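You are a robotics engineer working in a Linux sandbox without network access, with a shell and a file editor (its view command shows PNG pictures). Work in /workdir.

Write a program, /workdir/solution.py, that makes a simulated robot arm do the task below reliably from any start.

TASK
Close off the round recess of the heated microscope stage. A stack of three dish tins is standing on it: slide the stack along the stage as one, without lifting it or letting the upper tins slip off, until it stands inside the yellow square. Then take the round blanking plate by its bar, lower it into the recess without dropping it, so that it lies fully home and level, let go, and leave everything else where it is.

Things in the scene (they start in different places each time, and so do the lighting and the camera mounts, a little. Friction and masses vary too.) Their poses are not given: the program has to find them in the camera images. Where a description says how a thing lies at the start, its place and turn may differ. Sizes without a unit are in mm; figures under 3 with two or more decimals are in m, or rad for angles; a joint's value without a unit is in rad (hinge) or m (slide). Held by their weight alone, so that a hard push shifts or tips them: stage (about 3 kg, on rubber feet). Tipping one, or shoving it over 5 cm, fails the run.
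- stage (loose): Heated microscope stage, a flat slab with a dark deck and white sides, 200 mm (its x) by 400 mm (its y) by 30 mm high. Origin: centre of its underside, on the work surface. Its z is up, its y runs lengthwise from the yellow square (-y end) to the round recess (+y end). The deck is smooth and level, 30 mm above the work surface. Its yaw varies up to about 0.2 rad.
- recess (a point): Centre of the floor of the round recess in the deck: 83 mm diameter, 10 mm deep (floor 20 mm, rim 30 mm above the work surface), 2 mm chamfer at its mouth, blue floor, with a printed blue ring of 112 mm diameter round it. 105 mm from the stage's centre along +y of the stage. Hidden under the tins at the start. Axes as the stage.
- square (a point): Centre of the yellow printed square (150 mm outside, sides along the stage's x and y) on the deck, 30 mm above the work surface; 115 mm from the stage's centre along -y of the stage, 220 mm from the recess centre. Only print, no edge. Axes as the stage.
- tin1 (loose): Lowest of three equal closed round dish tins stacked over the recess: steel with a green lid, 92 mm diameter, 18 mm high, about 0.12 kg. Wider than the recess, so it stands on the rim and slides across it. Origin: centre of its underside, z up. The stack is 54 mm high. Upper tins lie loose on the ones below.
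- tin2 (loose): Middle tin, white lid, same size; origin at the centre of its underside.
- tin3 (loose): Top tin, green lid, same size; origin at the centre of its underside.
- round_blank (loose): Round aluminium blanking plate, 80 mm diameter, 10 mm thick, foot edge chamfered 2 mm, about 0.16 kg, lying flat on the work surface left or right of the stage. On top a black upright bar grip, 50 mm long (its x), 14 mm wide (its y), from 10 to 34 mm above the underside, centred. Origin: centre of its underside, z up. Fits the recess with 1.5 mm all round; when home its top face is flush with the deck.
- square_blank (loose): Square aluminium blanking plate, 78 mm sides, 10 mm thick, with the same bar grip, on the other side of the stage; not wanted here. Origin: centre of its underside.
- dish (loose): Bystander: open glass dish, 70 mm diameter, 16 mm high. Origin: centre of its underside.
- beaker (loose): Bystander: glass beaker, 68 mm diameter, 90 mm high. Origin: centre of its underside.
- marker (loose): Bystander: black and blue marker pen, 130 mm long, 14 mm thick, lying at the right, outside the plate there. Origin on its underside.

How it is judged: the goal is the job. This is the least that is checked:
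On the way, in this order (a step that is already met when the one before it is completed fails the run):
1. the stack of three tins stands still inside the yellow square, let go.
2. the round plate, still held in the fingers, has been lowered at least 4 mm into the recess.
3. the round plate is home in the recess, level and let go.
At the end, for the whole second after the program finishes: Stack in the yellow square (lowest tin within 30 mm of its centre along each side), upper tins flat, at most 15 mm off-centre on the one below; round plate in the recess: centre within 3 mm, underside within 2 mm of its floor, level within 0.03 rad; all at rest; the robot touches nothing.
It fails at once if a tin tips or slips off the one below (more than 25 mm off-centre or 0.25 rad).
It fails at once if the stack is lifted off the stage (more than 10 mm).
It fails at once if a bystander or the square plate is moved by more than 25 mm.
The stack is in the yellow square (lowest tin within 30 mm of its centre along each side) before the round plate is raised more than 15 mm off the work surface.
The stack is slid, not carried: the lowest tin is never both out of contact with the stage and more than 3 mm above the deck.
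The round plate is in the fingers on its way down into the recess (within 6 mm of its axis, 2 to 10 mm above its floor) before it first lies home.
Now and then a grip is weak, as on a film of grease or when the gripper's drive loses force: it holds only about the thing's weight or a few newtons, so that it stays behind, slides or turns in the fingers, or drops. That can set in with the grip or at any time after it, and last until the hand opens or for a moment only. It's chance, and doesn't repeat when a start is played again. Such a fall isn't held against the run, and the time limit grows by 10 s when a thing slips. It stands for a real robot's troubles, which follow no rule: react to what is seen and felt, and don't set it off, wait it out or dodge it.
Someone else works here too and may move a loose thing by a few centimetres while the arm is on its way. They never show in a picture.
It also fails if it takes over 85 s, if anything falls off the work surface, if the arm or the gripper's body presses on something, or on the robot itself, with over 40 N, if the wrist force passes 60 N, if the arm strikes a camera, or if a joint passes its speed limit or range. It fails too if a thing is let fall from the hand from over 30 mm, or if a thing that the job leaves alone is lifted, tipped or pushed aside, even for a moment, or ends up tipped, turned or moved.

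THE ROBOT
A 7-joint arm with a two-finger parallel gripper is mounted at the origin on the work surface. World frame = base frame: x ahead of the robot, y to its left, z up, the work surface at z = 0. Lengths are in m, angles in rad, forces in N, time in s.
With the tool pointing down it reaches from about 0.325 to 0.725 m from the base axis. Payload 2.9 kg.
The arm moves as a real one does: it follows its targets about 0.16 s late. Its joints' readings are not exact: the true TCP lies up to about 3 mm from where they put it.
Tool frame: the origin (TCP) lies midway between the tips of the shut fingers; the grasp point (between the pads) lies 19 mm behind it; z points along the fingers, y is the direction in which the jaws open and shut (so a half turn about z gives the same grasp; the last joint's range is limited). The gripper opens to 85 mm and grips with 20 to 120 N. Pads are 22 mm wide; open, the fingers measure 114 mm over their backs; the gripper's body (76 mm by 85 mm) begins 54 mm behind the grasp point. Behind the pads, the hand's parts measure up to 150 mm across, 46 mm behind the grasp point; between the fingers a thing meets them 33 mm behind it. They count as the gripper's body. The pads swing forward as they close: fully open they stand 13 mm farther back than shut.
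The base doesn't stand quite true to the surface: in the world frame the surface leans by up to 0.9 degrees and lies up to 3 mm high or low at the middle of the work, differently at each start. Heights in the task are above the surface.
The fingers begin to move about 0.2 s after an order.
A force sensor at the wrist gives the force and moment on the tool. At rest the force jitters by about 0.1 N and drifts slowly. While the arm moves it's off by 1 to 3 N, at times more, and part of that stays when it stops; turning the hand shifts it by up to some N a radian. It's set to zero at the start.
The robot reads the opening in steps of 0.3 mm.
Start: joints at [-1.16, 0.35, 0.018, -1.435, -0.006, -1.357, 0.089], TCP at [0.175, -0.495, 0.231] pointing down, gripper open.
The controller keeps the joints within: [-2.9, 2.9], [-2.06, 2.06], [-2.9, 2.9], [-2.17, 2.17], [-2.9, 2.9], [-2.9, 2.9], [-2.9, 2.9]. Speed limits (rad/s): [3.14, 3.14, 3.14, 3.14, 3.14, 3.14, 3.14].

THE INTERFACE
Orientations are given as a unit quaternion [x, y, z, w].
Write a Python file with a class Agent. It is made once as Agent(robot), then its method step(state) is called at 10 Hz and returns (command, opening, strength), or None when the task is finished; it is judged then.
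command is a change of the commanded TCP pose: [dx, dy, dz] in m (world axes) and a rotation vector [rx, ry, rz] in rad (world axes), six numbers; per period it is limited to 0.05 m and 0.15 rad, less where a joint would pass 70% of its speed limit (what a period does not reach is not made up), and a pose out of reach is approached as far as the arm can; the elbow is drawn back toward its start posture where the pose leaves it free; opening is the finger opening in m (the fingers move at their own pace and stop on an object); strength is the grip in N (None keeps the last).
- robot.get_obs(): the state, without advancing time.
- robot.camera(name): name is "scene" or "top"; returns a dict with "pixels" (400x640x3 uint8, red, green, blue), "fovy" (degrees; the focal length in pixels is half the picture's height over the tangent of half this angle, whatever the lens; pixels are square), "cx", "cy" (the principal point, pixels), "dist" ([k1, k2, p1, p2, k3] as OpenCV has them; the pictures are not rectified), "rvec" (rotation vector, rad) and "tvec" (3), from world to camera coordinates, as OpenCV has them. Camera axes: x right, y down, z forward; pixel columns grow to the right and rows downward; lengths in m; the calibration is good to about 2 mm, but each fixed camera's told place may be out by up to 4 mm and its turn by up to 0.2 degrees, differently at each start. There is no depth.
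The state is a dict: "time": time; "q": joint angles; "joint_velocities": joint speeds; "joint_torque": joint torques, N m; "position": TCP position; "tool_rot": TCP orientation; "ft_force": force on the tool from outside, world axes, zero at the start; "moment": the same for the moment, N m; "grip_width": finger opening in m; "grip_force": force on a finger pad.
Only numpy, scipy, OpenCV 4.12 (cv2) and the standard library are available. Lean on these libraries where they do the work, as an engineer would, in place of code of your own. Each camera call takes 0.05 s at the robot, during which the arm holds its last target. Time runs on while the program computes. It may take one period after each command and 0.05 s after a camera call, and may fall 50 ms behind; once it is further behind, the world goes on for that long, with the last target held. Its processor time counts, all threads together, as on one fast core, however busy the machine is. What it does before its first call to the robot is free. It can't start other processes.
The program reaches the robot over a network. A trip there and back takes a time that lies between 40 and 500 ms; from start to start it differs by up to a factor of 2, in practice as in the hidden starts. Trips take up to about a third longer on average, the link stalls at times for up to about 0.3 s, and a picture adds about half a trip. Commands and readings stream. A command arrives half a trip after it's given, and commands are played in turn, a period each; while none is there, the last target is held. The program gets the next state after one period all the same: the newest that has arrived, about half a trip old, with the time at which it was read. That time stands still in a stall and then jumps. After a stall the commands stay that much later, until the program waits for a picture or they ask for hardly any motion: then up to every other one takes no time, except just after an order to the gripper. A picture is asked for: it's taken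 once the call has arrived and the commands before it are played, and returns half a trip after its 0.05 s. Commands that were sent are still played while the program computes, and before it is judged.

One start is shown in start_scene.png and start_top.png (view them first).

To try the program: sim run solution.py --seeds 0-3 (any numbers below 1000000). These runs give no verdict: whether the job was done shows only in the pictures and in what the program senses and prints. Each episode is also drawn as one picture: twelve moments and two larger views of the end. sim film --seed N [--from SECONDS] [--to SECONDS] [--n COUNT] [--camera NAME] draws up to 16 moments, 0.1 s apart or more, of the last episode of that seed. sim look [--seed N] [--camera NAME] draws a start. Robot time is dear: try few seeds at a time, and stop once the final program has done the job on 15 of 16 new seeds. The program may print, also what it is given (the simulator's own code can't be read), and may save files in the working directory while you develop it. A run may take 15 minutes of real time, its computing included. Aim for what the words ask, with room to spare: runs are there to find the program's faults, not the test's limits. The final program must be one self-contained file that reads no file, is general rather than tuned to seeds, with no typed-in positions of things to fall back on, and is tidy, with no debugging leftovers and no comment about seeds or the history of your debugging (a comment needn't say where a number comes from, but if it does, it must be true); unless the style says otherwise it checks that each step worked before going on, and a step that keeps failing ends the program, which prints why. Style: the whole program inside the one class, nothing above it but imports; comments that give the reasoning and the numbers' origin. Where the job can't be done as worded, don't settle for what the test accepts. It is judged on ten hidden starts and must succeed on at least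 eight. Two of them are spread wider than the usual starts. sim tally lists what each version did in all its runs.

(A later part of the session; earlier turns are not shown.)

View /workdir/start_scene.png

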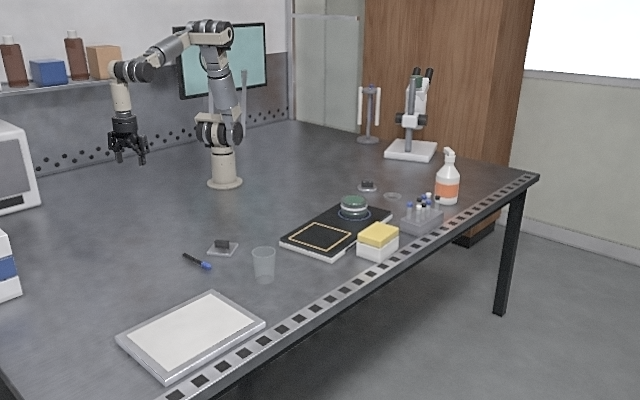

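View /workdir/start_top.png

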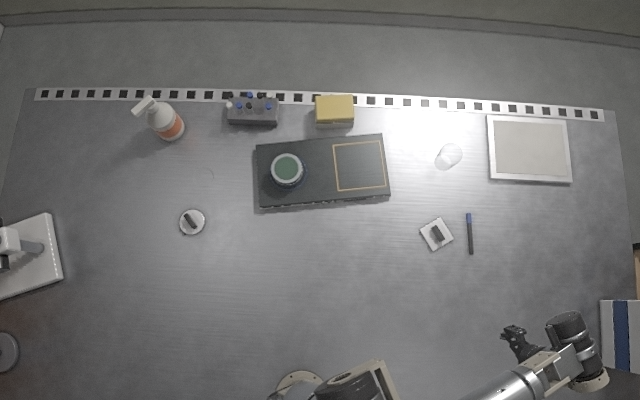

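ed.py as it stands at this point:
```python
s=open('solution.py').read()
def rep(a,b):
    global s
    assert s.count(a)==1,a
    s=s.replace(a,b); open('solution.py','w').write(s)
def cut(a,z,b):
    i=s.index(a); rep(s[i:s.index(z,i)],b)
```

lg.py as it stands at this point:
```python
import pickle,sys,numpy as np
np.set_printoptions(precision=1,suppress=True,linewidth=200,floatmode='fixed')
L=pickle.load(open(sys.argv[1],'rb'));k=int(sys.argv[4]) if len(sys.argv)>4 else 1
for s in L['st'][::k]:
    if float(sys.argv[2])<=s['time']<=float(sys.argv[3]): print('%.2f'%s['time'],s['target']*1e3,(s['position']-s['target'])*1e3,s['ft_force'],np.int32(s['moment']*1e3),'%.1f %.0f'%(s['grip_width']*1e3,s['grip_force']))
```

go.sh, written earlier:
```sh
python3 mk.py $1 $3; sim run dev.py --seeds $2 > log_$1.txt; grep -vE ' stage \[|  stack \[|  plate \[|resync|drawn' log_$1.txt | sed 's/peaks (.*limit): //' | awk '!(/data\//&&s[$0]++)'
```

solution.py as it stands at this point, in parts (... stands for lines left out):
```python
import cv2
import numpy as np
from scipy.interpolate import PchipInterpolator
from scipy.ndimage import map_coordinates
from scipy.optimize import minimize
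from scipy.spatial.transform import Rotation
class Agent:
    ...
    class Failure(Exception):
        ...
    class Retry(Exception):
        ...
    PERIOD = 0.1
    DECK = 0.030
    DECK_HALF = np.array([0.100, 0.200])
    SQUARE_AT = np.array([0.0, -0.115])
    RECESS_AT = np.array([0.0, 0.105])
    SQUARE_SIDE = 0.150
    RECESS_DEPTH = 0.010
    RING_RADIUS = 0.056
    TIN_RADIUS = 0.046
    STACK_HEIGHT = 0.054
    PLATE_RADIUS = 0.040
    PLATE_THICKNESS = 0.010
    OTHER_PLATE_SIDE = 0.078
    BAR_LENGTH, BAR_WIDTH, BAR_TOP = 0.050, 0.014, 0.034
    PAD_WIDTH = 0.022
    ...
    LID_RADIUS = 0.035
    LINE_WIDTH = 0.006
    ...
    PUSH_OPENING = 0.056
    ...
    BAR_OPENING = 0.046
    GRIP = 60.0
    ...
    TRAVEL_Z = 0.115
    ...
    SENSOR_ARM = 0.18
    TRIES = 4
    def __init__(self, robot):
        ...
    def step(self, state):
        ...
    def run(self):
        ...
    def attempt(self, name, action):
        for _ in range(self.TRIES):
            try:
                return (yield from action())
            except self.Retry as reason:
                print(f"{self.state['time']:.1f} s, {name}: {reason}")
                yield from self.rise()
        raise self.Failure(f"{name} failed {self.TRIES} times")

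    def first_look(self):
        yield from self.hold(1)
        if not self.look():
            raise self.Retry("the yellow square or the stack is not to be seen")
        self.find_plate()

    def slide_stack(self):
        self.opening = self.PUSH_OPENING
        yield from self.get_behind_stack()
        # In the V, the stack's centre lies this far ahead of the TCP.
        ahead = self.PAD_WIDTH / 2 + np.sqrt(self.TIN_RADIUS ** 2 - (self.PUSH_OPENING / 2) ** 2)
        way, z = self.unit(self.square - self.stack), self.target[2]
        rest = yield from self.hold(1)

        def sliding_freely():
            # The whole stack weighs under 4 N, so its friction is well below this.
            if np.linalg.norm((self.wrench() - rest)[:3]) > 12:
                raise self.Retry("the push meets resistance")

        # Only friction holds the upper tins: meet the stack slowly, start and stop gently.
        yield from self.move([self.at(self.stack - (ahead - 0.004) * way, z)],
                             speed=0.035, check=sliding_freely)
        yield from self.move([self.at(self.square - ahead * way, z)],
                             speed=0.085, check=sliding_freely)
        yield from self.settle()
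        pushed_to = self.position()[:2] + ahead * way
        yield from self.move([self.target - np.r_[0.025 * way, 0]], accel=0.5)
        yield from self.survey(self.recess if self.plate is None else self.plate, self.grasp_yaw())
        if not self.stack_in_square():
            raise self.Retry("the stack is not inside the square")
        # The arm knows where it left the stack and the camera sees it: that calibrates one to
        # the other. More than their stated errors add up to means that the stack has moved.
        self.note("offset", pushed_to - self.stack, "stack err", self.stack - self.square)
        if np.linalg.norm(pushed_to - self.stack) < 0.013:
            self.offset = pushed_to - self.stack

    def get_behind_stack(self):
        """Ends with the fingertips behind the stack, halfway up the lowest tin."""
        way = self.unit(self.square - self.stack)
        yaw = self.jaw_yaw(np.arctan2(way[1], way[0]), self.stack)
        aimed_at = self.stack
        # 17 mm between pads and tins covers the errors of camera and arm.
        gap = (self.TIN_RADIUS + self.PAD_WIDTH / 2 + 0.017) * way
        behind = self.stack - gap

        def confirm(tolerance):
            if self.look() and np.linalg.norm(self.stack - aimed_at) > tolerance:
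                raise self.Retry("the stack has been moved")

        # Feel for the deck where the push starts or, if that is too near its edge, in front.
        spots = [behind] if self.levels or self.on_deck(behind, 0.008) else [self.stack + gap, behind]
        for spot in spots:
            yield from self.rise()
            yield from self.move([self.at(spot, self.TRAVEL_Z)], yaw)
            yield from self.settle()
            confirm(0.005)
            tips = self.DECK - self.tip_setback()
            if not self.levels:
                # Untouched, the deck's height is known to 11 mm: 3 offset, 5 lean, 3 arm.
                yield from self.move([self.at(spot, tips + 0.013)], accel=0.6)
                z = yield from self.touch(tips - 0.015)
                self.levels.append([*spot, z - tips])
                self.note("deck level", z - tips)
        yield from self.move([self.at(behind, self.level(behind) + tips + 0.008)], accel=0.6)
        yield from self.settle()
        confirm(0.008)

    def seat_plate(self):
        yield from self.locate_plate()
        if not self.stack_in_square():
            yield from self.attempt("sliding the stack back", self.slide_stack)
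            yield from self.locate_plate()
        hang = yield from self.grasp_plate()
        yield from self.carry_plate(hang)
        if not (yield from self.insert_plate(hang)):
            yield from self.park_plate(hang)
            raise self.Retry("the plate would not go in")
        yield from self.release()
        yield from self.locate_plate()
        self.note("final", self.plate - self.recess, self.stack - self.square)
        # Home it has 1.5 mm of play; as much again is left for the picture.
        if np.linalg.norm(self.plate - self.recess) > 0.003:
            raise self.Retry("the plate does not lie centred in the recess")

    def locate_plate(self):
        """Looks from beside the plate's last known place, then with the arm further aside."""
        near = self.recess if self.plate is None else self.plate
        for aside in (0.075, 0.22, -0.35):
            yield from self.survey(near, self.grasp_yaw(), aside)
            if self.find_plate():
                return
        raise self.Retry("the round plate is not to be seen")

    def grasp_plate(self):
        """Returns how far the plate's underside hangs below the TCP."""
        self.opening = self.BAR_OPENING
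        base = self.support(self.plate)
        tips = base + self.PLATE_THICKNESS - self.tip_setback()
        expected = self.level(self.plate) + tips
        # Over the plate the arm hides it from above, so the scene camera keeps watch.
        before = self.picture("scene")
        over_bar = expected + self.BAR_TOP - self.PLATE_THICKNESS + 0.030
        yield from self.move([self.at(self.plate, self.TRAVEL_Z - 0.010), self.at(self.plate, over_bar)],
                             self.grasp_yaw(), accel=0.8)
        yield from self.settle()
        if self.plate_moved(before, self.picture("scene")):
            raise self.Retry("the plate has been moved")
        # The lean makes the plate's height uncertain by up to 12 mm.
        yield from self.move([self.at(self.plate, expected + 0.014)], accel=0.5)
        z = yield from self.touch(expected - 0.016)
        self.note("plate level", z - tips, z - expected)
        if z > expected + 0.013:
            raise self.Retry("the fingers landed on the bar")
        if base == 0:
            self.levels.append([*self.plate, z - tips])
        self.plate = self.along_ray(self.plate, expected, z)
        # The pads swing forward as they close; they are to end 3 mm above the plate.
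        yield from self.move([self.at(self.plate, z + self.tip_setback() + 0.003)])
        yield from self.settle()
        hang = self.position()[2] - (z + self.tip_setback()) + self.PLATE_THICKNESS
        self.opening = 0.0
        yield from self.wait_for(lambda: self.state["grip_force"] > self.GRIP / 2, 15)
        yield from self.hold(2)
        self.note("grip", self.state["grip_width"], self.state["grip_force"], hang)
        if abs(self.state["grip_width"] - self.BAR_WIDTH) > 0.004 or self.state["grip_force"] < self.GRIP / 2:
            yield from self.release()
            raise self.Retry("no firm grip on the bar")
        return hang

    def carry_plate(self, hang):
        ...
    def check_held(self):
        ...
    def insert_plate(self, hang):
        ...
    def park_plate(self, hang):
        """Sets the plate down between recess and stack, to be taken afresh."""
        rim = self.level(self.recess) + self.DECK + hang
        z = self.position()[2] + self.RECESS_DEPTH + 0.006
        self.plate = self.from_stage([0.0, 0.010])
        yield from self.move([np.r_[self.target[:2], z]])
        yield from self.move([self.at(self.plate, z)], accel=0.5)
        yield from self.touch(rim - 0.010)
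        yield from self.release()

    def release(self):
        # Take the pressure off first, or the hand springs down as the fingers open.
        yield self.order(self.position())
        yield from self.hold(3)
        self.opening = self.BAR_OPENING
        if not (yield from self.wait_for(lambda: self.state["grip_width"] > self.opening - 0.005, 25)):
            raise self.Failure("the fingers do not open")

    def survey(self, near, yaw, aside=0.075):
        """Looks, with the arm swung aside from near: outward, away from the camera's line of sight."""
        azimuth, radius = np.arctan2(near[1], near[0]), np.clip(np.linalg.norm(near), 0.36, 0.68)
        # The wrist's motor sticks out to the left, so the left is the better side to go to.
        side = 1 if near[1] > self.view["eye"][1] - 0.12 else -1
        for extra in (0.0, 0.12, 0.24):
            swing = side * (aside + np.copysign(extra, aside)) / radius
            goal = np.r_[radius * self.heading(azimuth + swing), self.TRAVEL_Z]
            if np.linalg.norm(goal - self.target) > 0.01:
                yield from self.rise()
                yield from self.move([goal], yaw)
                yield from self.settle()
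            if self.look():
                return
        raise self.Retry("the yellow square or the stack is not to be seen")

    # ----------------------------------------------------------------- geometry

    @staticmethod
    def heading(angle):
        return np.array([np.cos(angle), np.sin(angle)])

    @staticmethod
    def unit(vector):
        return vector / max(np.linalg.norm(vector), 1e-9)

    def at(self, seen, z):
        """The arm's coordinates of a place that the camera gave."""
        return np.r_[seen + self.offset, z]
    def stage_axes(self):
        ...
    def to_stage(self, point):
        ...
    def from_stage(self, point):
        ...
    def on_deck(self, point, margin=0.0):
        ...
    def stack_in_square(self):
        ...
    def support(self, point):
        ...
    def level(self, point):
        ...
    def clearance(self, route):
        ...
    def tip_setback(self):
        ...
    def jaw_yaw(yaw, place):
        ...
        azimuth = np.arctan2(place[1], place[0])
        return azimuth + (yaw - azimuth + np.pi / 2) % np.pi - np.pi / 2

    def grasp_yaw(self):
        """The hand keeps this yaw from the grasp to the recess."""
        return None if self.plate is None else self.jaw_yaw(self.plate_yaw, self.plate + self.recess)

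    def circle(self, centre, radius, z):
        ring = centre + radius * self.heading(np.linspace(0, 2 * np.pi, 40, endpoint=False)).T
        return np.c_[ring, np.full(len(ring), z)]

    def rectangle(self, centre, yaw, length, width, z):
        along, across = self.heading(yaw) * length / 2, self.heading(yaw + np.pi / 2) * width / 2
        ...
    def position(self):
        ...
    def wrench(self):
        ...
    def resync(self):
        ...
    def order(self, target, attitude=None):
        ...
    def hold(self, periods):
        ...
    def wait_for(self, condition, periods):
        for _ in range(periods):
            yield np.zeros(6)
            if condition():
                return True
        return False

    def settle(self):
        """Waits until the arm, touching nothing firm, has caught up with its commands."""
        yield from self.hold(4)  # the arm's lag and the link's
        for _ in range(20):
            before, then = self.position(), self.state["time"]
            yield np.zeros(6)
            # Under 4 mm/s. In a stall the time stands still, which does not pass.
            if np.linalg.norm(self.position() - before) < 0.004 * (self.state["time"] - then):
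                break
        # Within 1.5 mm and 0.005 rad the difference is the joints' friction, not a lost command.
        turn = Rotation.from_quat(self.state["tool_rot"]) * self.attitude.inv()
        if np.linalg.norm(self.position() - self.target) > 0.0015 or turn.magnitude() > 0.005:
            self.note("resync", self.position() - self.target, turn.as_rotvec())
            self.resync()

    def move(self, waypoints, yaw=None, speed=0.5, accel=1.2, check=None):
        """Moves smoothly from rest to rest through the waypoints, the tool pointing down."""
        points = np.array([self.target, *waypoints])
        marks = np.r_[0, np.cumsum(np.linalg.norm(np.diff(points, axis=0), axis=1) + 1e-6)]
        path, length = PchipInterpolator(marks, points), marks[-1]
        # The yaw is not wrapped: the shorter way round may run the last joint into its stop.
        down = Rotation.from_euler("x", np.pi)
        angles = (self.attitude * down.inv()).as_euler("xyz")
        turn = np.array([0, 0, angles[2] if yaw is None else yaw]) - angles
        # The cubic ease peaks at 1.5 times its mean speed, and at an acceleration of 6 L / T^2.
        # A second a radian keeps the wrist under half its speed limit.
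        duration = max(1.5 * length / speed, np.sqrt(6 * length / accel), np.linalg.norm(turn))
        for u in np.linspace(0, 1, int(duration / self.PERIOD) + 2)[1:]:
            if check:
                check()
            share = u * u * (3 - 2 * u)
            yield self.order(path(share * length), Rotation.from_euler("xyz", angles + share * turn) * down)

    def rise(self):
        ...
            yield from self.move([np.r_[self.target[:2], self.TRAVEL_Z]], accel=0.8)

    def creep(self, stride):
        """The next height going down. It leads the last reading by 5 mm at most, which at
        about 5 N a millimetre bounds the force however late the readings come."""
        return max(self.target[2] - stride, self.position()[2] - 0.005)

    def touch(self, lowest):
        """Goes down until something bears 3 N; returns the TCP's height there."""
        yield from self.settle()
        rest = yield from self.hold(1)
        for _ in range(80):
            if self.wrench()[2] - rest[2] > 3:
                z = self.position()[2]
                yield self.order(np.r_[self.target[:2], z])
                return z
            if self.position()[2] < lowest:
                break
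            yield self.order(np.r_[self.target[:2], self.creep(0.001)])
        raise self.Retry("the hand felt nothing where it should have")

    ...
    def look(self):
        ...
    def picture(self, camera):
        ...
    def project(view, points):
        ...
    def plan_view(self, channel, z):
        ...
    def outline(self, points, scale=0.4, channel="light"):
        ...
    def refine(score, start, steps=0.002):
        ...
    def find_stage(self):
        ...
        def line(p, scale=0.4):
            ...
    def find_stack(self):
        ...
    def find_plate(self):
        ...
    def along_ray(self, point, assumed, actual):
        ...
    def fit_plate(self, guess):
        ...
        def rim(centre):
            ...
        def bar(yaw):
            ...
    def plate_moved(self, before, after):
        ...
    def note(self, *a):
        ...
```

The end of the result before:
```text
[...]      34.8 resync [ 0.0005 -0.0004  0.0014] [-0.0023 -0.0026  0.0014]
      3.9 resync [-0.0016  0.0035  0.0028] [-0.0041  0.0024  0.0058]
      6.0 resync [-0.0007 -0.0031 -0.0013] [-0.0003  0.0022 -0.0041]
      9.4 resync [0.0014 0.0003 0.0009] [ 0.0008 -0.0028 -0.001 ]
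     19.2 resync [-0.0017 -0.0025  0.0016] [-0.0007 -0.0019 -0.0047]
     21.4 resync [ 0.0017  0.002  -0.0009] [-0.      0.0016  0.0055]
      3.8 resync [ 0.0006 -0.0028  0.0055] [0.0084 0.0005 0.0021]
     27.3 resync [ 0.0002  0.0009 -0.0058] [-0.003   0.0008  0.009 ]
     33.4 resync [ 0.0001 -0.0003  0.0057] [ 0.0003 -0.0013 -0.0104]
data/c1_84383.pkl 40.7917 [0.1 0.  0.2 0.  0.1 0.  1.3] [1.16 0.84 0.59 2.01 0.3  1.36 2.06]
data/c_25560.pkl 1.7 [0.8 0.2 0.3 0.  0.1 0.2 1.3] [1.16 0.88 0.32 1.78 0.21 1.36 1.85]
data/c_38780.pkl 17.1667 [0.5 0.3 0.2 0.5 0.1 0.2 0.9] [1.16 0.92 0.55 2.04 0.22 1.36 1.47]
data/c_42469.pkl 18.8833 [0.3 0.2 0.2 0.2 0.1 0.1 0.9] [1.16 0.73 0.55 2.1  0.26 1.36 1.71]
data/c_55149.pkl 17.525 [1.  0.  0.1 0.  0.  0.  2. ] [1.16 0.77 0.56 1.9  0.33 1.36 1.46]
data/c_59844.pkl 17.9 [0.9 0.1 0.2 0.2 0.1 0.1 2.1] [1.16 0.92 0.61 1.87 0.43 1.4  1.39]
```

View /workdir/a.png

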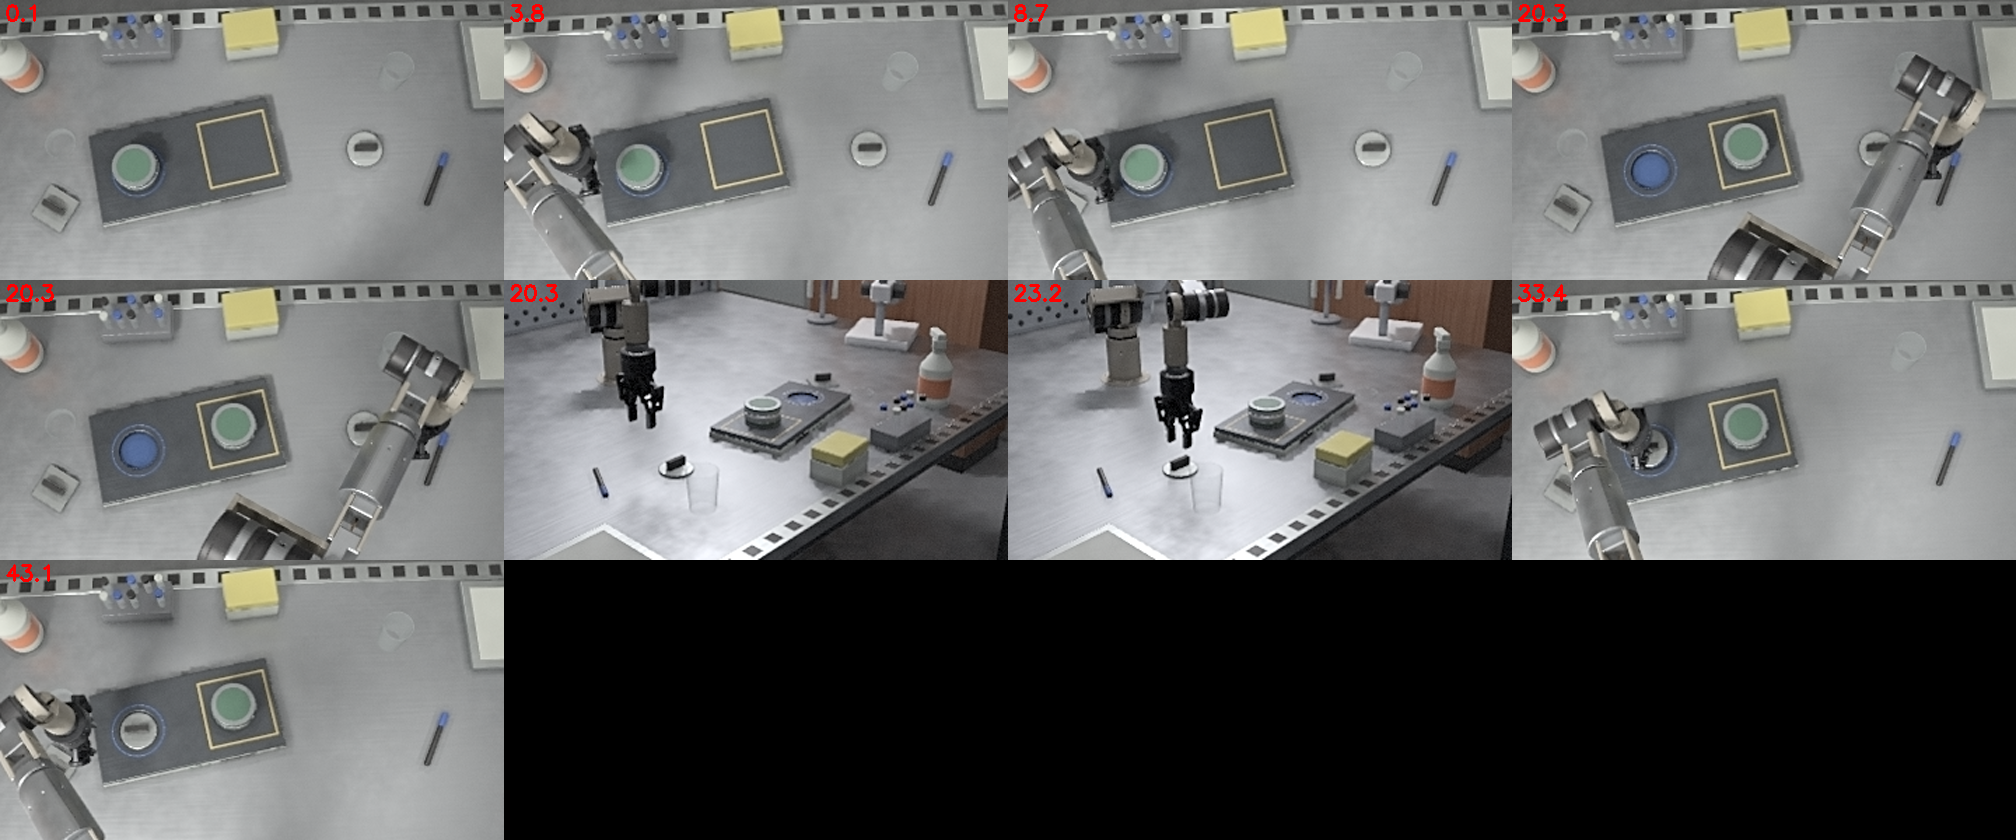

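```bash
cd /workdir; python3 - <<'E'
from ed import *
cut("    def settle(self)","    def move(self",'''    def settle(self):
        """Waits until the arm, touching nothing firm, has caught up with its commands."""
        still = 0
        for _ in range(40):
            before, then = self.position(), self.state["time"]
            yield np.zeros(6)
            # Under 4 mm/s. In a stall the time stands still, which does not pass.
            if np.linalg.norm(self.position() - before) < 0.004 * (self.state["time"] - then):
                still += 1
                # The joints' friction leaves the arm up to 2 mm short.
                if np.linalg.norm(self.position() - self.target) < 0.002:
                    return
                if still >= 10:
                    self.note("resync", self.position() - self.target)
                    self.resync()
                    return

    def travel(self, point, yaw):
        """Goes to point above everything, on an arc round the base so as to stay within reach."""
        yield from self.rise()
        ends = [(np.hypot(*p), np.arctan2(p[1], p[0])) for p in (self.target[:2], point + self.offset)]
        yield from self.move([np.r_[radius * self.heading(azimuth), self.TRAVEL_Z]
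                              for radius, azimuth in np.linspace(*ends, 5)[1:]], yaw)
        yield from self.settle()

''')
cut("        turn = np.array([0, 0, angles[2]","        for u in np.linspace",'''        # That joint's angle is the azimuth less the yaw; it is kept 0.4 rad short of its stop.
        azimuths = np.arctan2(points[[0, -1], 1], points[[0, -1], 0])
        yaw = np.clip(angles[2] if yaw is None else yaw, azimuths[1] - 2.5, azimuths[1] + 2.5)
        turn = np.array([0, 0, yaw]) - angles
        # The cubic ease peaks at 1.5 times its mean speed, and at an acceleration of 6 L / T^2.
        # A second a radian keeps the last joint under half its speed limit.
        duration = max(1.5 * length / speed, np.sqrt(6 * length / accel),
                       abs(azimuths[1] - azimuths[0] - turn[2]))
''')
rep('''    def touch(self, lowest):
        """Goes down until something bears 3 N; returns the TCP's height there."""''','''    def touch(self, lowest, lift):
        """Goes down until something bears 3 N, then up by lift; returns the contact's TCP height."""''')
rep('''                yield self.order(np.r_[self.target[:2], z])
                return z''','''                yield self.order(np.r_[self.target[:2], z + lift])
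                # The arm takes up to a second to unload before it starts to rise.
                yield from self.wait_for(lambda: self.position()[2] > z + lift - 0.003, 25)
                return z''')
rep('''            yield from self.rise()
            yield from self.move([self.at(spot, self.TRAVEL_Z)], yaw)
            yield from self.settle()
''','''            yield from self.travel(spot, yaw)
''')
rep("self.touch(tips - 0.015)","self.touch(tips - 0.015, lift=0.008)")
rep('''        z = yield from self.touch(expected - 0.016)
''','''        # The pads swing forward as they close; they are to end 3 mm above the plate.
        z = yield from self.touch(expected - 0.016, lift=self.tip_setback() + 0.003)
''')
rep('''        # The pads swing forward as they close; they are to end 3 mm above the plate.
        yield from self.move([self.at(self.plate, z + self.tip_setback() + 0.003)])''','''        yield from self.move([self.at(self.plate, self.target[2])])''')
rep("self.touch(rim - 0.010)","self.touch(rim - 0.010, lift=0.0)")
cut("    def survey(self","        raise self.Retry(\"the yellow square or the stack is not to be seen\")\n\n    # ---",'''    def survey(self, near):
        """Looks at stage, stack and plate, with the arm swung aside from near; further aside,
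        and then to the other side, if it hides one of them. Returns whether the plate showed."""
        azimuth, radius = np.arctan2(near[1], near[0]), np.clip(np.linalg.norm(near), 0.40, 0.66)
        # Outward is away from the camera's line of sight. The forearm stands to the left of
        # the hand, so the arm has to go further to the right than to the left.
        to_left = near[1] > self.view["eye"][1] - 0.12
        stage_seen = False
        for aside in (0.09, 0.25, -0.35) if to_left else (-0.15, -0.30, 0.30):
            yield from self.travel(radius * self.heading(azimuth + aside / radius), self.grasp_yaw())
            if self.look():
                stage_seen = True
                if self.find_plate():
                    return True
        if stage_seen:
            return False
''')
rep("yield from self.survey(self.recess if self.plate is None else self.plate, self.grasp_yaw())","yield from self.survey()")
rep("def survey(self, near):","def survey(self):")
rep('''with the arm swung aside from near; further aside,
        and then to the other side, if it hides one of them. Returns whether the plate showed."""
''','''with the arm just beside the plate's last known
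        place, or elsewhere if it hides one of them. Returns whether the plate showed."""
        near = self.recess if self.plate is None else self.plate
''')
cut("        \"\"\"Looks from beside the plate's","\n    def grasp_plate",'''        if not (yield from self.survey()):
            raise self.Retry("the round plate is not to be seen")
''')
cut("    @staticmethod\n    def jaw_yaw","    def circle",'''    def jaw_yaw(self, yaw, *places):
        """Of the equal grasps half a turn apart, the nearest to the present one that keeps the
        last joint within about 2 rad of its middle at all the places."""
        azimuths = np.array([np.arctan2(y, x) for x, y in places])
        now = self.attitude.as_euler("xyz")[2]
        return min(yaw + np.pi * np.arange(-2, 3),
                   key=lambda option: (max(np.abs(option - azimuths).max(), 2.0), abs(option - now)))

    def grasp_yaw(self):
        """The hand keeps this yaw from the grasp to the recess."""
        return None if self.plate is None else self.jaw_yaw(self.plate_yaw, self.plate, self.recess)

''')
rep("way[0]), self.stack)","way[0]), self.stack, self.square)")
rep("        # Home it has 1.5 mm of play; as much again is left for the picture.\n        if np.linalg.norm(self.plate - self.recess) > 0.003:",
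"        # Home it has 1.5 mm of play, and the picture adds 1; caught on the rim it is 3.5 mm out.\n        if np.linalg.norm(self.plate - self.recess) > 0.0032:")
E
cat > x_off.py <<'E'
    def insert_plate(s,hang):
        if not hasattr(s,'did'):
            s.did=1; e=0.010*s.heading(s.recess[0]*1e4); s.note('INJECT',e); s.recess=s.recess+e
        return (yield from super().insert_plate(hang))
E
sed -i 's/|resync//' go.sh; sh go.sh d 10-12 x_off.py
```

```text
seed 10: ran (43.23 s, 0.57 s of it while the program computed)
  {'wrist_N': 17.9, 'joint_speed': 0.36}
  printed:
      4.7 resync [-0.0013 -0.0007  0.0031]
      9.0 deck level 0.0009
    data/d_38014.pkl
     20.3 offset [0.0016 0.0029] stack err [-0.002 -0.003]
     23.7 match 0.9901 0.9901
     27.2 plate level 0.0041 0.0033
     28.5 grip 0.0125 62.6548 0.0135
     32.7 INJECT [-0.01    0.0009]
     35.3 ins -0.0005 [-0.7666  0.3445  6.3698] [-0.0228  0.0149] [0. 0.]
     35.4 ins -0.0004 [-1.6138  0.6511 10.3495] [-0.0253  0.0115] [ 0.0004 -0.0003]
     35.5 ins -0.0003 [-2.0093  0.6839 10.936 ] [-0.0228  0.016 ] [ 0.0009 -0.0005]
     35.6 ins -0.0003 [-2.1693  0.7671 11.2364] [-0.0245  0.0162] [ 0.0013 -0.0008]
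     35.7 ins -0.0002 [-1.7705  1.4525 13.0623] [-0.0274  0.0114] [ 0.0017 -0.001 ]
     35.8 ins -0.0002 [-2.2573  1.8083 15.2375] [-0.0258  0.0095] [ 0.0022 -0.0012]
     35.9 ins -0.0001 [-2.5424  2.1159 18.0512] [-0.027  0.009] [ 0.0026 -0.0014]
     36.0 ins 0.0 [-4.2921  2.1829 18.9015] [-0.0245  0.0076] [ 0.0031 -0.0016]
     36.1 ins -0.0 [-3.6989  1.8403 18.482 ] [-0.0279  0.0068] [ 0.0036 -0.0017]
     36.2 ins 0.0 [-3.5435  1.533  18.847 ] [-0.0271  0.0063] [ 0.0041 -0.0018]
     36.3 ins 0.0001 [-4.237   1.8749 19.1201] [-0.0281  0.0041] [ 0.0046 -0.0019]
     36.4 ins 0.0001 [-3.2743  1.835  18.3271] [-0.0295  0.0025] [ 0.0051 -0.002 ]
     36.5 ins 0.0002 [-3.5728  1.1784 18.3537] [-0.0302  0.0051] [ 0.0055 -0.0021]
     36.6 ins 0.0003 [-4.2878  1.4843 18.9883] [-0.0297  0.0024] [ 0.006  -0.0021]
     36.7 ins 0.0003 [-3.114   1.1641 18.15  ] [-0.0337  0.0005] [ 0.0065 -0.0022]
     36.8 ins 0.0004 [-3.2975  1.01   18.2678] [-0.036  -0.0023] [ 0.007  -0.0022]
     36.9 ins 0.0005 [-3.8169  1.1009 18.4573] [-0.0346 -0.0064] [ 0.0075 -0.0022]
     37.0 ins 0.0006 [-3.9359  0.9955 18.8623] [-0.0335 -0.0081] [ 0.008  -0.0021]
     37.1 ins 0.0006 [-3.8882  0.7267 18.1701] [-0.0333 -0.0117] [ 0.0085 -0.0019]
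     37.2 ins 0.0008 [-4.7267  0.9477 18.8812] [-0.0316 -0.0151] [ 0.009  -0.0018]
     37.3 ins 0.0008 [-3.4736  0.7751 17.0637] [-0.0278 -0.0251] [ 0.0094 -0.0016]
     37.4 ins 0.001 [-3.377   1.1444 17.2256] [-0.0154 -0.0312] [ 0.0098 -0.0012]
     37.5 ins 0.0014 [-0.1599  0.6138 12.5365] [-0.0207 -0.0333] [ 0.01   -0.0008]
     38.9 ins 0.0096 [-0.9811 -0.0295  6.3793] [-0.0163  0.0225] [ 0.0103 -0.0004]
     41.7 final [ 0.0002 -0.0008] [-0.0018 -0.003 ]
    Done: the stack is in the square and the round plate is home.
seed 11: ran (46.48 s, 0.6 s of it while the program computed)
  {'wrist_N': 22.55, 'joint_speed': 0.35}
  printed:
      5.4 resync [-0.0017 -0.0039  0.0028]
      9.8 deck level -0.0048
    data/d_43897.pkl
     20.3 offset [0.0052 0.0023] stack err [-0.005 -0.002]
     23.9 match 0.9926 0.9926
     27.7 plate level -0.006 -0.0014
     28.8 grip 0.0125 63.1771 0.0128
     32.3 INJECT [0.0026 0.0097]
     35.1 ins -0.0007 [-0.3448  0.3135  2.6986] [ 0.0111 -0.0085] [0. 0.]
     35.3 ins -0.0002 [-0.0225  0.4329  3.0217] [-0.0048 -0.0069] [-0.0004  0.0003]
     35.4 ins 0.0006 [ 0.184  -0.0312  2.877 ] [-0.0068  0.0123] [-0.0001  0.0007]
     35.5 ins 0.0017 [ 0.1667 -0.0333  2.6783] [-0.0026  0.0146] [0.0001 0.0003]
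     35.6 ins 0.0017 [ 0.3138 -0.1473  2.895 ] [-0.0101  0.0003] [ 0.0002 -0.0002]
     35.7 ins 0.0017 [ 0.162  -0.4111  2.8161] [-0.0104  0.0062] [ 0.0007 -0.0002]
     35.8 ins 0.0017 [ 0.009  -0.2946  3.0364] [-0.0011  0.0048] [ 0.0011 -0.0005]
     35.9 ins 0.0018 [-0.0894  0.1165  3.2204] [-0.0076  0.0059] [ 0.0013 -0.001 ]
     35.9 ins 0.0026 [-0.5483  0.3069  5.6772] [0.0038 0.0152] [ 0.0017 -0.0013]
     36.1 ins 0.0026 [-0.4953  0.2535  8.1083] [-0.0001  0.0217] [ 0.0015 -0.0018]
     36.2 ins 0.0027 [-0.5845  0.2785  8.9826] [-0.0001  0.0221] [ 0.0015 -0.0023]
     36.2 ins 0.0027 [-0.6008  0.4113 10.3564] [0.0001 0.0207] [ 0.0015 -0.0028]
     36.4 ins 0.0028 [-0.8013  0.2377 11.0599] [0.0046 0.0212] [ 0.0015 -0.0033]
     36.5 ins 0.0028 [-0.6789  0.3464 11.2   ] [0.002  0.0219] [ 0.0014 -0.0038]
     36.6 ins 0.0028 [-0.743   0.3775 11.1958] [0.0019 0.0201] [ 0.0014 -0.0043]
     36.7 ins 0.0027 [-0.7932  0.3691 11.2249] [0.0039 0.0187] [ 0.0013 -0.0048]
     36.8 ins 0.0027 [-1.1581  0.2949 11.4334] [0.0025 0.0198] [ 0.0012 -0.0052]
     36.9 ins 0.0028 [-1.5119  0.1109 11.3323] [0.0058 0.0209] [ 0.0012 -0.0057]
     37.0 ins 0.0027 [-1.5099  0.1429 11.281 ] [0.0058 0.0193] [ 0.001  -0.0062]
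     37.0 ins 0.0027 [-1.4511  0.3169 11.3557] [0.0036 0.0176] [ 0.0009 -0.0067]
     37.1 ins 0.0028 [-1.297   0.2942 13.3225] [0.0044 0.0208] [ 0.0008 -0.0072]
     37.3 ins 0.0029 [-1.4604  1.1413 14.9626] [0.0044 0.0172] [ 0.0007 -0.0077]
     37.4 ins 0.003 [-1.3703  1.5395 16.8258] [0.0023 0.0174] [ 0.0006 -0.0082]
     37.5 ins 0.0031 [-1.2765  2.052  18.3229] [0.0016 0.0151] [ 0.0005 -0.0087]
     37.6 ins 0.0032 [-1.3155  2.4706 19.925 ] [0.0024 0.0147] [ 0.0005 -0.0092]
     37.6 ins 0.0033 [-1.3476  2.8305 21.5419] [0.0012 0.0131] [ 0.0004 -0.0096]
     37.8 ins 0.0034 [-1.5244  2.9324 23.034 ] [0.0026 0.0128] [ 0.0003 -0.0101]
     37.9 ins 0.0034 [-1.6651  3.1845 23.2039] [0.0027 0.0134] [ 0.0002 -0.0106]
     38.0 ins 0.0034 [-1.6348  3.4624 23.257 ] [0.0042 0.0148] [ 0.0001 -0.0111]
     38.1 ins 0.0034 [-1.1056  3.4223 23.2802] [0.0032 0.0141] [-0.     -0.0116]
     38.1 ins 0.0036 [ 0.3058  1.6541 22.3946] [0.0013 0.0157] [-0.0001 -0.0121]
     38.3 ins 0.0039 [-0.1763  1.0793 21.6708] [0.0051 0.0152] [-0.0002 -0.0126]
     38.4 ins 0.0044 [ 0.1015 -0.047  18.2568] [-0.0036  0.0035] [-0.0003 -0.0131]
     38.5 ins 0.0068 [ 0.0605 -2.8557  3.0005] [0.0034 0.1048] [ 0.     -0.0134]
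     38.8 ins 0.0088 [-0.2163  0.2316  2.8166] [-0.0033  0.0177] [ 0.     -0.0139]
     39.1 ins 0.0089 [-0.3777  0.7498  2.8421] [-0.0072 -0.0033] [ 0.     -0.0139]
     39.2 ins 0.0091 [-0.0988  0.1712  3.2304] [-0.008  -0.0144] [ 0.     -0.0139]
     39.4 ins 0.0093 [-0.4842  0.7311  3.1846] [ 0.0069 -0.0212] [ 0.     -0.0139]
     39.4 ins 0.0095 [-0.5315  0.6586  3.0317] [ 0.0114 -0.0244] [ 0.     -0.0139]
     39.6 ins 0.0096 [-0.7571  1.4112  3.0141] [ 0.0142 -0.0185] [ 0.     -0.0139]
     39.7 ins 0.0096 [-1.0111  1.9977  3.0336] [ 0.0178 -0.0254] [ 0.     -0.0139]
     39.8 ins 0.0096 [-1.1871  2.5801  2.6783] [ 0.0211 -0.0412] [-0.0001 -0.0136]
     40.0 ins 0.0098 [-1.0031  2.839   2.9273] [ 0.0206 -0.0356] [-0.0004 -0.0131]
     40.1 ins 0.0099 [-0.9728  2.7928  3.0032] [ 0.0205 -0.0393] [-0.0005 -0.0128]
     40.1 ins 0.0099 [-0.2882  2.8959  2.9472] [ 0.016  -0.0346] [-0.0006 -0.0125]
     40.2 ins 0.01 [0.0498 3.1189 3.0527] [ 0.0147 -0.04  ] [-0.0006 -0.0122]
     40.4 ins 0.01 [0.3967 3.2137 2.9607] [-0.001  -0.0416] [-0.0006 -0.0119]
     40.5 ins 0.01 [0.3094 3.3089 2.8066] [ 0.0145 -0.0459] [-0.0006 -0.0116]
     40.5 ins 0.0101 [0.3604 3.3266 2.9048] [ 0.0099 -0.0464] [-0.0005 -0.0113]
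     40.6 ins 0.0102 [0.1839 3.4034 2.9601] [ 0.011  -0.0473] [-0.0005 -0.011 ]
     40.8 ins 0.011 [0.1488 2.4445 2.9689] [ 0.0133 -0.0329] [-0.0005 -0.0107]
     40.9 ins 0.0115 [0.2166 1.2912 2.9785] [-0.0021 -0.0182] [-0.0005 -0.0104]
     41.0 ins 0.0119 [0.2199 0.0955 3.3812] [ 0.001  -0.0107] [-0.0005 -0.0104]
     41.1 ins 0.0124 [0.4468 0.2035 3.3045] [-0.0078 -0.0038] [-0.0005 -0.0104]
     41.2 ins 0.0125 [-0.3729  0.0779  5.8768] [0.0026 0.0083] [-0.0005 -0.0104]
     44.8 final [0.0001 0.0015] [-0.005  -0.0021]
    Done: the stack is in the square and the round plate is home.
seed 12: ran (72.52 s, 0.77 s of it while the program computed)
  {'wrist_N': 21.13, 'joint_speed': 0.35}
  printed:
      5.6 resync [-0.0035 -0.0036  0.003 ]
     10.1 deck level -0.0012
    data/d_10189.pkl
     21.6 offset [-0.0011 -0.0004] stack err [0.0012 0.0006]
     24.2 match 0.9801 0.9801
     30.1 plate level -0.0037 -0.0026
     32.0 grip 0.0125 62.9237 0.0128
     35.4 INJECT [ 0.0069 -0.0073]
     38.0 ins -0.0007 [-0.4904 -0.0586  3.3059] [0.0238 0.0084] [0. 0.]
     38.1 ins -0.0006 [-0.9699  0.3772  6.8315] [ 0.0264 -0.0028] [-0.0005 -0.0002]
     38.2 ins -0.0006 [-1.1002  0.4891  8.8585] [ 0.0258 -0.0052] [-0.001  -0.0001]
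     38.3 ins -0.0006 [-0.8414  0.5839 10.8268] [ 0.022  -0.0081] [-0.0015 -0.    ]
     38.3 ins -0.0005 [-0.7194  0.5434 11.786 ] [ 0.0193 -0.0087] [-0.0019  0.0002]
     38.5 ins -0.0003 [-1.0148  0.4733 16.9511] [ 0.0198 -0.0113] [-0.0024  0.0004]
     38.5 ins -0.0003 [-0.9174  0.4251 17.2257] [ 0.0191 -0.0096] [-0.0028  0.0006]
     38.7 ins -0.0001 [-0.8361 -0.7861 18.6943] [ 0.0247 -0.01  ] [-0.0033  0.0008]
     38.8 ins -0.0 [-1.6141  0.8697 21.7564] [ 0.0206 -0.0078] [-0.0037  0.001 ]
     38.9 ins -0.0 [-1.2029  0.2265 21.3135] [ 0.0203 -0.009 ] [-0.0042  0.0012]
     39.0 ins -0.0 [-1.0119  0.0761 21.8983] [ 0.0189 -0.0109] [-0.0047  0.0014]
     39.1 ins 0.0 [-0.9034  0.0859 22.1267] [ 0.0181 -0.0123] [-0.0051  0.0017]
     39.2 ins 0.0 [-0.0537  0.2396 21.7933] [ 0.0158 -0.0141] [-0.0055  0.0019]
     39.3 ins -0.0 [ 1.031   0.4039 21.2861] [ 0.0149 -0.0138] [-0.0059  0.0023]
     39.4 ins 0.0 [ 1.8014  0.7282 20.7239] [ 0.015  -0.0164] [-0.0062  0.0026]
     39.5 ins 0.0 [ 2.7657  1.0627 20.368 ] [ 0.012  -0.0181] [-0.0066  0.003 ]
     39.6 ins -0.0 [ 2.6405  0.8275 20.0315] [ 0.0116 -0.0174] [-0.0069  0.0034]
     39.7 ins 0.0 [ 2.9763  0.92   20.0923] [ 0.0118 -0.0198] [-0.0071  0.0038]
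     39.8 ins 0.0 [ 3.0934  0.9713 19.9667] [ 0.012  -0.0204] [-0.0074  0.0042]
     39.9 ins 0.0 [ 3.2589  1.236  19.7902] [ 0.0105 -0.0236] [-0.0076  0.0047]
     40.0 ins 0.0 [ 3.4751  0.1922 19.6667] [ 0.0101 -0.022 ] [-0.0078  0.0051]
     40.1 ins 0.0001 [ 3.4367  0.1538 19.6552] [ 0.0118 -0.0219] [-0.0081  0.0056]
     40.2 ins 0.0 [ 3.5203  0.2135 19.5295] [ 0.0102 -0.0222] [-0.0083  0.006 ]
     40.3 ins 0.0001 [ 3.2297  0.1279 19.4258] [ 0.0131 -0.0216] [-0.0085  0.0065]
     40.4 ins 0.0001 [ 3.3203  0.064  19.091 ] [ 0.0132 -0.0217] [-0.0088  0.0069]
     40.5 ins 0.0001 [ 3.1773 -0.084  19.0941] [ 0.0126 -0.0201] [-0.009   0.0073]
     40.6 ins 0.0001 [ 2.7888 -0.1227 19.4456] [ 0.0135 -0.0209] [-0.0093  0.0078]
     40.7 ins 0.0001 [ 3.4821 -0.0554 18.9322] [ 0.0129 -0.0208] [-0.0096  0.0082]
     40.8 ins 0.0001 [ 3.2564 -0.0855 18.8525] [ 0.0112 -0.0219] [-0.0098  0.0086]
     40.9 ins 0.0001 [ 3.2701  0.228  18.8714] [ 0.0109 -0.0259] [-0.01   0.009]
     41.0 ins 0.0002 [ 3.2767  0.1018 18.6341] [ 0.011  -0.0254] [-0.0102  0.0095]
     41.1 ins 0.0001 [ 3.1811 -0.1776 18.6889] [ 0.01   -0.0263] [-0.0104  0.01  ]
     41.2 ins 0.0002 [ 3.1453 -0.9208 18.7516] [ 0.0091 -0.0256] [-0.0106  0.0104]
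     41.3 ins 0.0002 [ 3.023  -1.3136 19.2828] [ 0.0075 -0.0265] [-0.0108  0.0109]
     41.4 ins 0.0003 [ 3.0776 -1.3678 18.9678] [ 0.0063 -0.0272] [-0.0109  0.0114]
     41.5 ins 0.0003 [ 2.8279 -1.8202 19.1486] [ 0.0063 -0.0274] [-0.011   0.0119]
     41.6 ins 0.0003 [ 2.2596 -2.1168 19.2768] [ 0.0083 -0.0285] [-0.0111  0.0124]
     41.7 ins 0.0005 [ 1.0384 -2.4085 20.1454] [ 0.0073 -0.0301] [-0.0113  0.0128]
     41.8 ins 0.0005 [ 0.8927 -2.6488 19.9122] [ 0.0094 -0.0321] [-0.0114  0.0133]
     41.9 ins 0.0005 [ 1.113  -2.9509 19.7187] [ 0.0089 -0.0318] [-0.0115  0.0138]
     42.0 ins 0.0006 [ 1.1928 -3.0787 19.3494] [ 0.0104 -0.0315] [-0.0117  0.0143]
    47.3 s, seating the plate: the plate would not go in
     51.7 match 0.9833 0.9833
     57.3 plate level 0.0001 0.0006
     58.4 resync [-0.0006 -0.0002 -0.0058]
     59.1 grip 0.0128 67.5356 0.0072
     63.3 resync [0.0008 0.0002 0.0057]
     66.7 ins 0.0068 [-0.5568  0.4123  2.592 ] [ 0.0305 -0.0363] [0. 0.]
     66.8 ins 0.0068 [-0.8543  0.4643  5.8172] [ 0.0294 -0.0151] [-0.0003  0.0004]
     66.9 ins 0.0069 [-1.5639  0.0789  7.1344] [ 0.017  -0.0079] [-0.0008  0.0006]
     67.0 ins 0.0069 [-1.0041 -0.0724  9.4525] [ 0.0092 -0.0007] [-0.0012  0.0008]
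     67.1 ins 0.0069 [-0.7586 -0.0928 11.3869] [0.0059 0.0002] [-0.0017  0.0009]
     67.2 ins 0.0069 [-0.4737 -0.2489 14.3622] [0.0017 0.0029] [-0.0022  0.0008]
     67.3 ins 0.007 [-0.4114 -0.0662 17.5627] [-0.0002  0.0008] [-0.0025  0.0004]
     67.4 ins 0.007 [-0.3795  0.3684 20.6571] [-0.0026  0.0006] [-0.0024 -0.0001]
     71.0 final [0.0008 0.0002] [0.0012 0.0006]
    Done: the stack is in the square and the round plate is home.
3 run
```

```bash
cd /workdir; python3 lg.py data/d_10189.pkl 24.2 32.2 2; echo;  python3 lg.py data/d_10189.pkl 53.5 60.5 2
```

```text
24.23 [496.0 371.2  57.9] [ 0.1 -0.2  2.2] [-0.3  0.1 -0.1] [ -3 -13   7] 46.0 0
24.54 [496.0 371.2  44.3] [ 0.1  0.0 15.1] [-0.3  0.3  0.3] [ -3  -9 -11] 46.0 0
24.75 [496.0 371.2  28.0] [ 0.4  0.1 23.6] [-0.3  0.6  1.0] [-11 -33  16] 46.0 0
24.95 [496.0 371.2  20.1] [ 0.2 -0.0 17.0] [-0.3  0.7 -0.2] [ 0 -2 17] 46.0 0
25.15 [496.0 371.2  20.1] [-0.2 -0.1  4.3] [-0.5  0.2 -0.2] [  9 -28   5] 46.0 0
25.36 [496.0 371.2  20.1] [0.0 0.0 0.6] [-0.6 -0.2 -0.1] [ 20 -33  -4] 46.0 0
25.55 [496.0 371.2  19.1] [0.1 0.0 1.2] [-0.7  0.0  0.2] [ -1 -37   2] 46.0 0
25.75 [496.0 371.2  17.1] [ 0.1 -0.0  2.8] [-0.6  0.0  0.0] [  7 -15   7] 46.0 0
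25.95 [496.0 371.2  15.1] [0.3 0.1 3.3] [-0.7  0.3  0.3] [  1 -29  16] 46.0 0
26.15 [496.0 371.2  13.1] [ 0.1 -0.1  3.1] [-0.1  0.1  0.5] [ -5 -33  -2] 46.0 0
26.36 [496.0 371.2  11.1] [0.1 0.0 3.1] [-0.5 -0.0  0.4] [  0 -32   0] 46.0 0
26.55 [496.0 371.2   9.1] [ 0.1 -0.0  3.2] [-0.4 -0.1  0.4] [  0 -22  -2] 46.0 0
26.75 [496.0 371.2   7.1] [ 0.1 -0.0  3.2] [-0.4  0.0  0.3] [  1 -37   7] 46.0 0
26.95 [496.0 371.2   5.1] [ 0.0 -0.0  3.2] [-0.4  0.1  0.5] [-11 -32  -1] 46.0 0
27.16 [496.0 371.2   3.1] [ 0.1 -0.1  3.1] [-0.3  0.4  0.3] [-11 -18  16] 46.0 0
27.36 [496.0 371.2   1.1] [ 0.0 -0.0  3.1] [-0.2  0.3  0.1] [ -9 -22  20] 46.0 0
27.55 [496.0 371.2   9.3] [ 0.5  0.2 -5.8] [-2.0 -0.3  8.5] [-52 119  -1] 46.0 4
27.76 [496.0 371.2   9.3] [ 0.7  0.2 -5.9] [-2.6 -0.4 12.4] [-90 253  17] 46.0 6
27.95 [496.0 371.2   9.3] [ 0.5  0.1 -5.8] [0.5 1.1 7.2] [ 259 -403   13] 46.0 3
28.15 [496.0 371.2   9.3] [-0.0 -0.2 -5.8] [0.9 0.9 6.9] [ 208 -425    3] 46.0 3
28.35 [496.0 371.2   9.3] [-0.1 -0.3 -5.7] [0.5 1.2 7.0] [ 306 -361    8] 46.0 3
28.55 [496.0 371.2   9.3] [-0.1 -0.4 -5.7] [0.6 1.1 6.9] [ 261 -372   28] 46.0 3
28.75 [496.0 371.2   9.3] [-0.1 -0.4 -5.7] [0.5 1.1 6.6] [ 253 -346   17] 46.0 3
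28.94 [496.0 371.2   9.3] [-0.2 -0.5 -5.7] [0.6 0.9 6.6] [ 243 -361   18] 46.0 3
29.08 [496.0 371.2   9.3] [-0.2 -0.5 -5.7] [0.7 1.3 6.6] [ 251 -380   13] 46.0 3
29.35 [496.0 371.2   9.3] [-0.2 -0.5 -5.7] [0.7 1.3 6.8] [ 301 -340   12] 46.0 3
29.56 [496.0 371.2   9.3] [-0.3 -0.5 -5.7] [0.6 1.2 6.5] [ 251 -372   29] 46.0 3
29.75 [496.0 371.2   9.3] [-0.3 -0.6 -5.7] [0.6 1.0 6.2] [ 235 -344    7] 46.0 3
29.96 [496.0 371.2   9.3] [-0.3 -0.5 -5.7] [0.6 1.3 6.1] [ 264 -365    2] 46.0 3
30.15 [496.4 372.1   9.3] [-0.7 -1.4 -5.7] [0.5 1.2 5.9] [ 253 -339   16] 46.0 3
30.36 [496.4 372.1   9.3] [-0.7 -1.4 -5.7] [0.6 0.9 6.0] [ 196 -367    3] 46.0 3
30.55 [496.4 372.1   9.3] [-1.3 -1.9 -5.6] [0.0 0.5 2.2] [ 124 -177   17] 46.0 1
30.74 [496.4 372.1   9.3] [-1.8 -1.8 -4.7] [-0.7  0.2 -0.1] [  0 -32  12] 46.0 0
30.95 [496.4 372.1   9.3] [-0.6 -0.5 -1.5] [-0.5  0.2  0.1] [-14 -19  -4] 46.0 0
31.14 [496.4 372.1   9.3] [-0.2 -0.1 -0.4] [-0.5  0.2  0.2] [-16 -29  10] 46.0 0
31.34 [496.4 372.1   9.3] [-0.1 -0.0 -0.1] [-0.3  0.2  0.1] [  4 -18  17] 46.0 0
31.55 [496.4 372.1   9.3] [-0.0  0.1 -0.1] [-0.5  0.2  0.2] [  0 -15   8] 46.0 0
31.75 [496.4 372.1   9.3] [ 0.0  0.1 -0.0] [-0.5  0.1  0.1] [-12 -16  -2] 22.9 0
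31.95 [496.4 372.1   9.3] [-0.2 -0.1  0.3] [-0.3 -0.1 -0.8] [  7 -49   2] 12.5 63
32.15 [496.4 372.1  14.4] [-0.2 -0.1 -4.8] [-0.3 -0.1 -0.6] [  6 -45  -7] 12.5 63

53.59 [606.3  66.0  44.7] [0.0 0.1 3.1] [-0.4  0.0  0.4] [  0 -32   1] 46.0 0
53.79 [606.3  66.0  42.7] [0.1 0.1 3.1] [-0.4  0.2  0.6] [ 21 -18  -9] 46.0 0
53.99 [606.3  66.0  40.7] [ 0.1 -0.1  3.1] [-0.3 -0.1  0.2] [ -4 -22  -6] 46.0 0
54.19 [606.3  66.0  38.7] [ 0.1 -0.1  3.1] [-0.5  0.3  0.3] [  7 -43  19] 46.0 0
54.39 [606.3  66.0  36.7] [ 0.0 -0.0  3.1] [-0.5  0.2  0.4] [  2 -34  10] 46.0 0
54.59 [606.3  66.0  34.7] [ 0.1 -0.0  3.1] [-0.4  0.0  0.3] [  2 -33 -13] 46.0 0
54.79 [606.3  66.0  43.1] [ 0.1 -0.0 -5.9] [-2.3  0.5  8.0] [183 114  25] 46.0 4
54.99 [606.3  66.0  43.1] [ 0.1 -0.0 -5.8] [-0.1  0.8  6.5] [ 187 -260    5] 46.0 3
55.19 [606.3  66.0  43.1] [-0.6 -0.2 -5.8] [0.8 0.5 6.8] [ 187 -464    7] 46.0 3
55.39 [606.3  66.0  43.1] [-0.8 -0.3 -5.8] [0.8 0.5 6.9] [ 152 -465   -5] 46.0 3
55.59 [606.3  66.0  43.1] [-0.8 -0.3 -5.8] [0.8 0.4 6.9] [ 176 -474   -7] 46.0 3
55.79 [606.3  66.0  43.1] [-0.8 -0.3 -5.8] [0.8 0.4 6.9] [ 164 -490    3] 46.0 3
56.00 [606.3  66.0  43.1] [-0.8 -0.3 -5.8] [0.7 0.4 6.8] [ 182 -486    0] 46.0 3
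56.19 [606.3  66.0  43.1] [-0.8 -0.3 -5.8] [0.8 0.4 6.9] [ 183 -474    5] 46.0 3
56.39 [606.3  66.0  43.1] [-0.8 -0.3 -5.8] [0.8 0.4 6.9] [ 160 -482   -8] 46.0 3
56.59 [606.3  66.0  43.1] [-0.8 -0.3 -5.7] [0.9 0.5 6.9] [ 164 -472    1] 46.0 3
56.79 [606.3  66.0  43.1] [-0.8 -0.3 -5.8] [0.7 0.5 7.0] [ 165 -472   -2] 46.0 3
56.99 [606.3  66.0  43.1] [-0.8 -0.3 -5.8] [0.8 0.4 7.0] [ 173 -478    8] 46.0 3
57.10 [606.3  66.0  43.1] [-0.8 -0.3 -5.8] [0.8 0.5 6.9] [ 167 -472    0] 46.0 3
57.39 [606.1  66.0  43.1] [-0.6 -0.2 -5.8] [0.8 0.5 6.9] [ 178 -480    6] 46.0 3
57.59 [606.1  66.0  43.1] [-0.6 -0.2 -5.8] [0.7 0.5 6.7] [ 170 -479   13] 46.0 3
57.79 [606.1  66.0  43.1] [-0.6 -0.2 -5.8] [0.7 0.5 6.9] [ 176 -480   -3] 46.0 3
57.99 [606.1  66.0  43.1] [-0.6 -0.2 -5.8] [0.9 0.5 6.9] [ 169 -482   11] 46.0 3
58.19 [606.1  66.0  43.1] [-0.6 -0.2 -5.8] [0.9 0.5 6.9] [ 187 -477   -4] 46.0 3
58.39 [605.5  65.8  37.4] [0.0 0.0 0.0] [0.8 0.6 6.9] [ 176 -482   -3] 46.0 3
58.59 [605.5  65.8  37.4] [-0.0 -0.0 -0.0] [0.8 0.5 6.9] [ 169 -478    2] 46.0 3
58.79 [605.5  65.8  37.4] [0.0 0.3 2.0] [-2.2 -0.9 15.4] [  74 -224    1] 26.7 13
58.99 [605.5  65.8  37.4] [-0.5 -1.5  2.6] [-1.8 -0.3 14.3] [  96 -212   17] 12.8 68
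59.19 [605.5  65.8  41.2] [-0.5 -1.5 -1.2] [-2.0 -0.4 14.9] [  73 -154   16] 12.8 68
59.39 [605.5  65.8  48.4] [-0.5 -1.3 -8.3] [-1.0 -1.2  8.2] [-102 -182    3] 12.8 66
59.59 [605.5  65.8  52.2] [-3.2 -1.4 -9.0] [-1.0  0.1 -1.7] [-13 -13   5] 12.8 65
59.79 [606.6  74.1  52.2] [-1.5 -9.3  1.5] [ 0.3  0.3 -1.3] [  3 -32  10] 12.8 65
59.98 [609.3  94.3  52.2] [ -3.0 -27.4   4.9] [-0.7 -0.2 -1.7] [-41 -20  10] 12.8 65
60.19 [612.7 119.6  52.2] [ -3.2 -36.6   9.4] [-0.4 -0.0 -0.6] [-27 -11   4] 12.8 65
60.39 [615.9 143.3  52.2] [ -4.0 -36.9   8.1] [-0.4  0.3 -1.6] [  4 -23   8] 12.8 65
```

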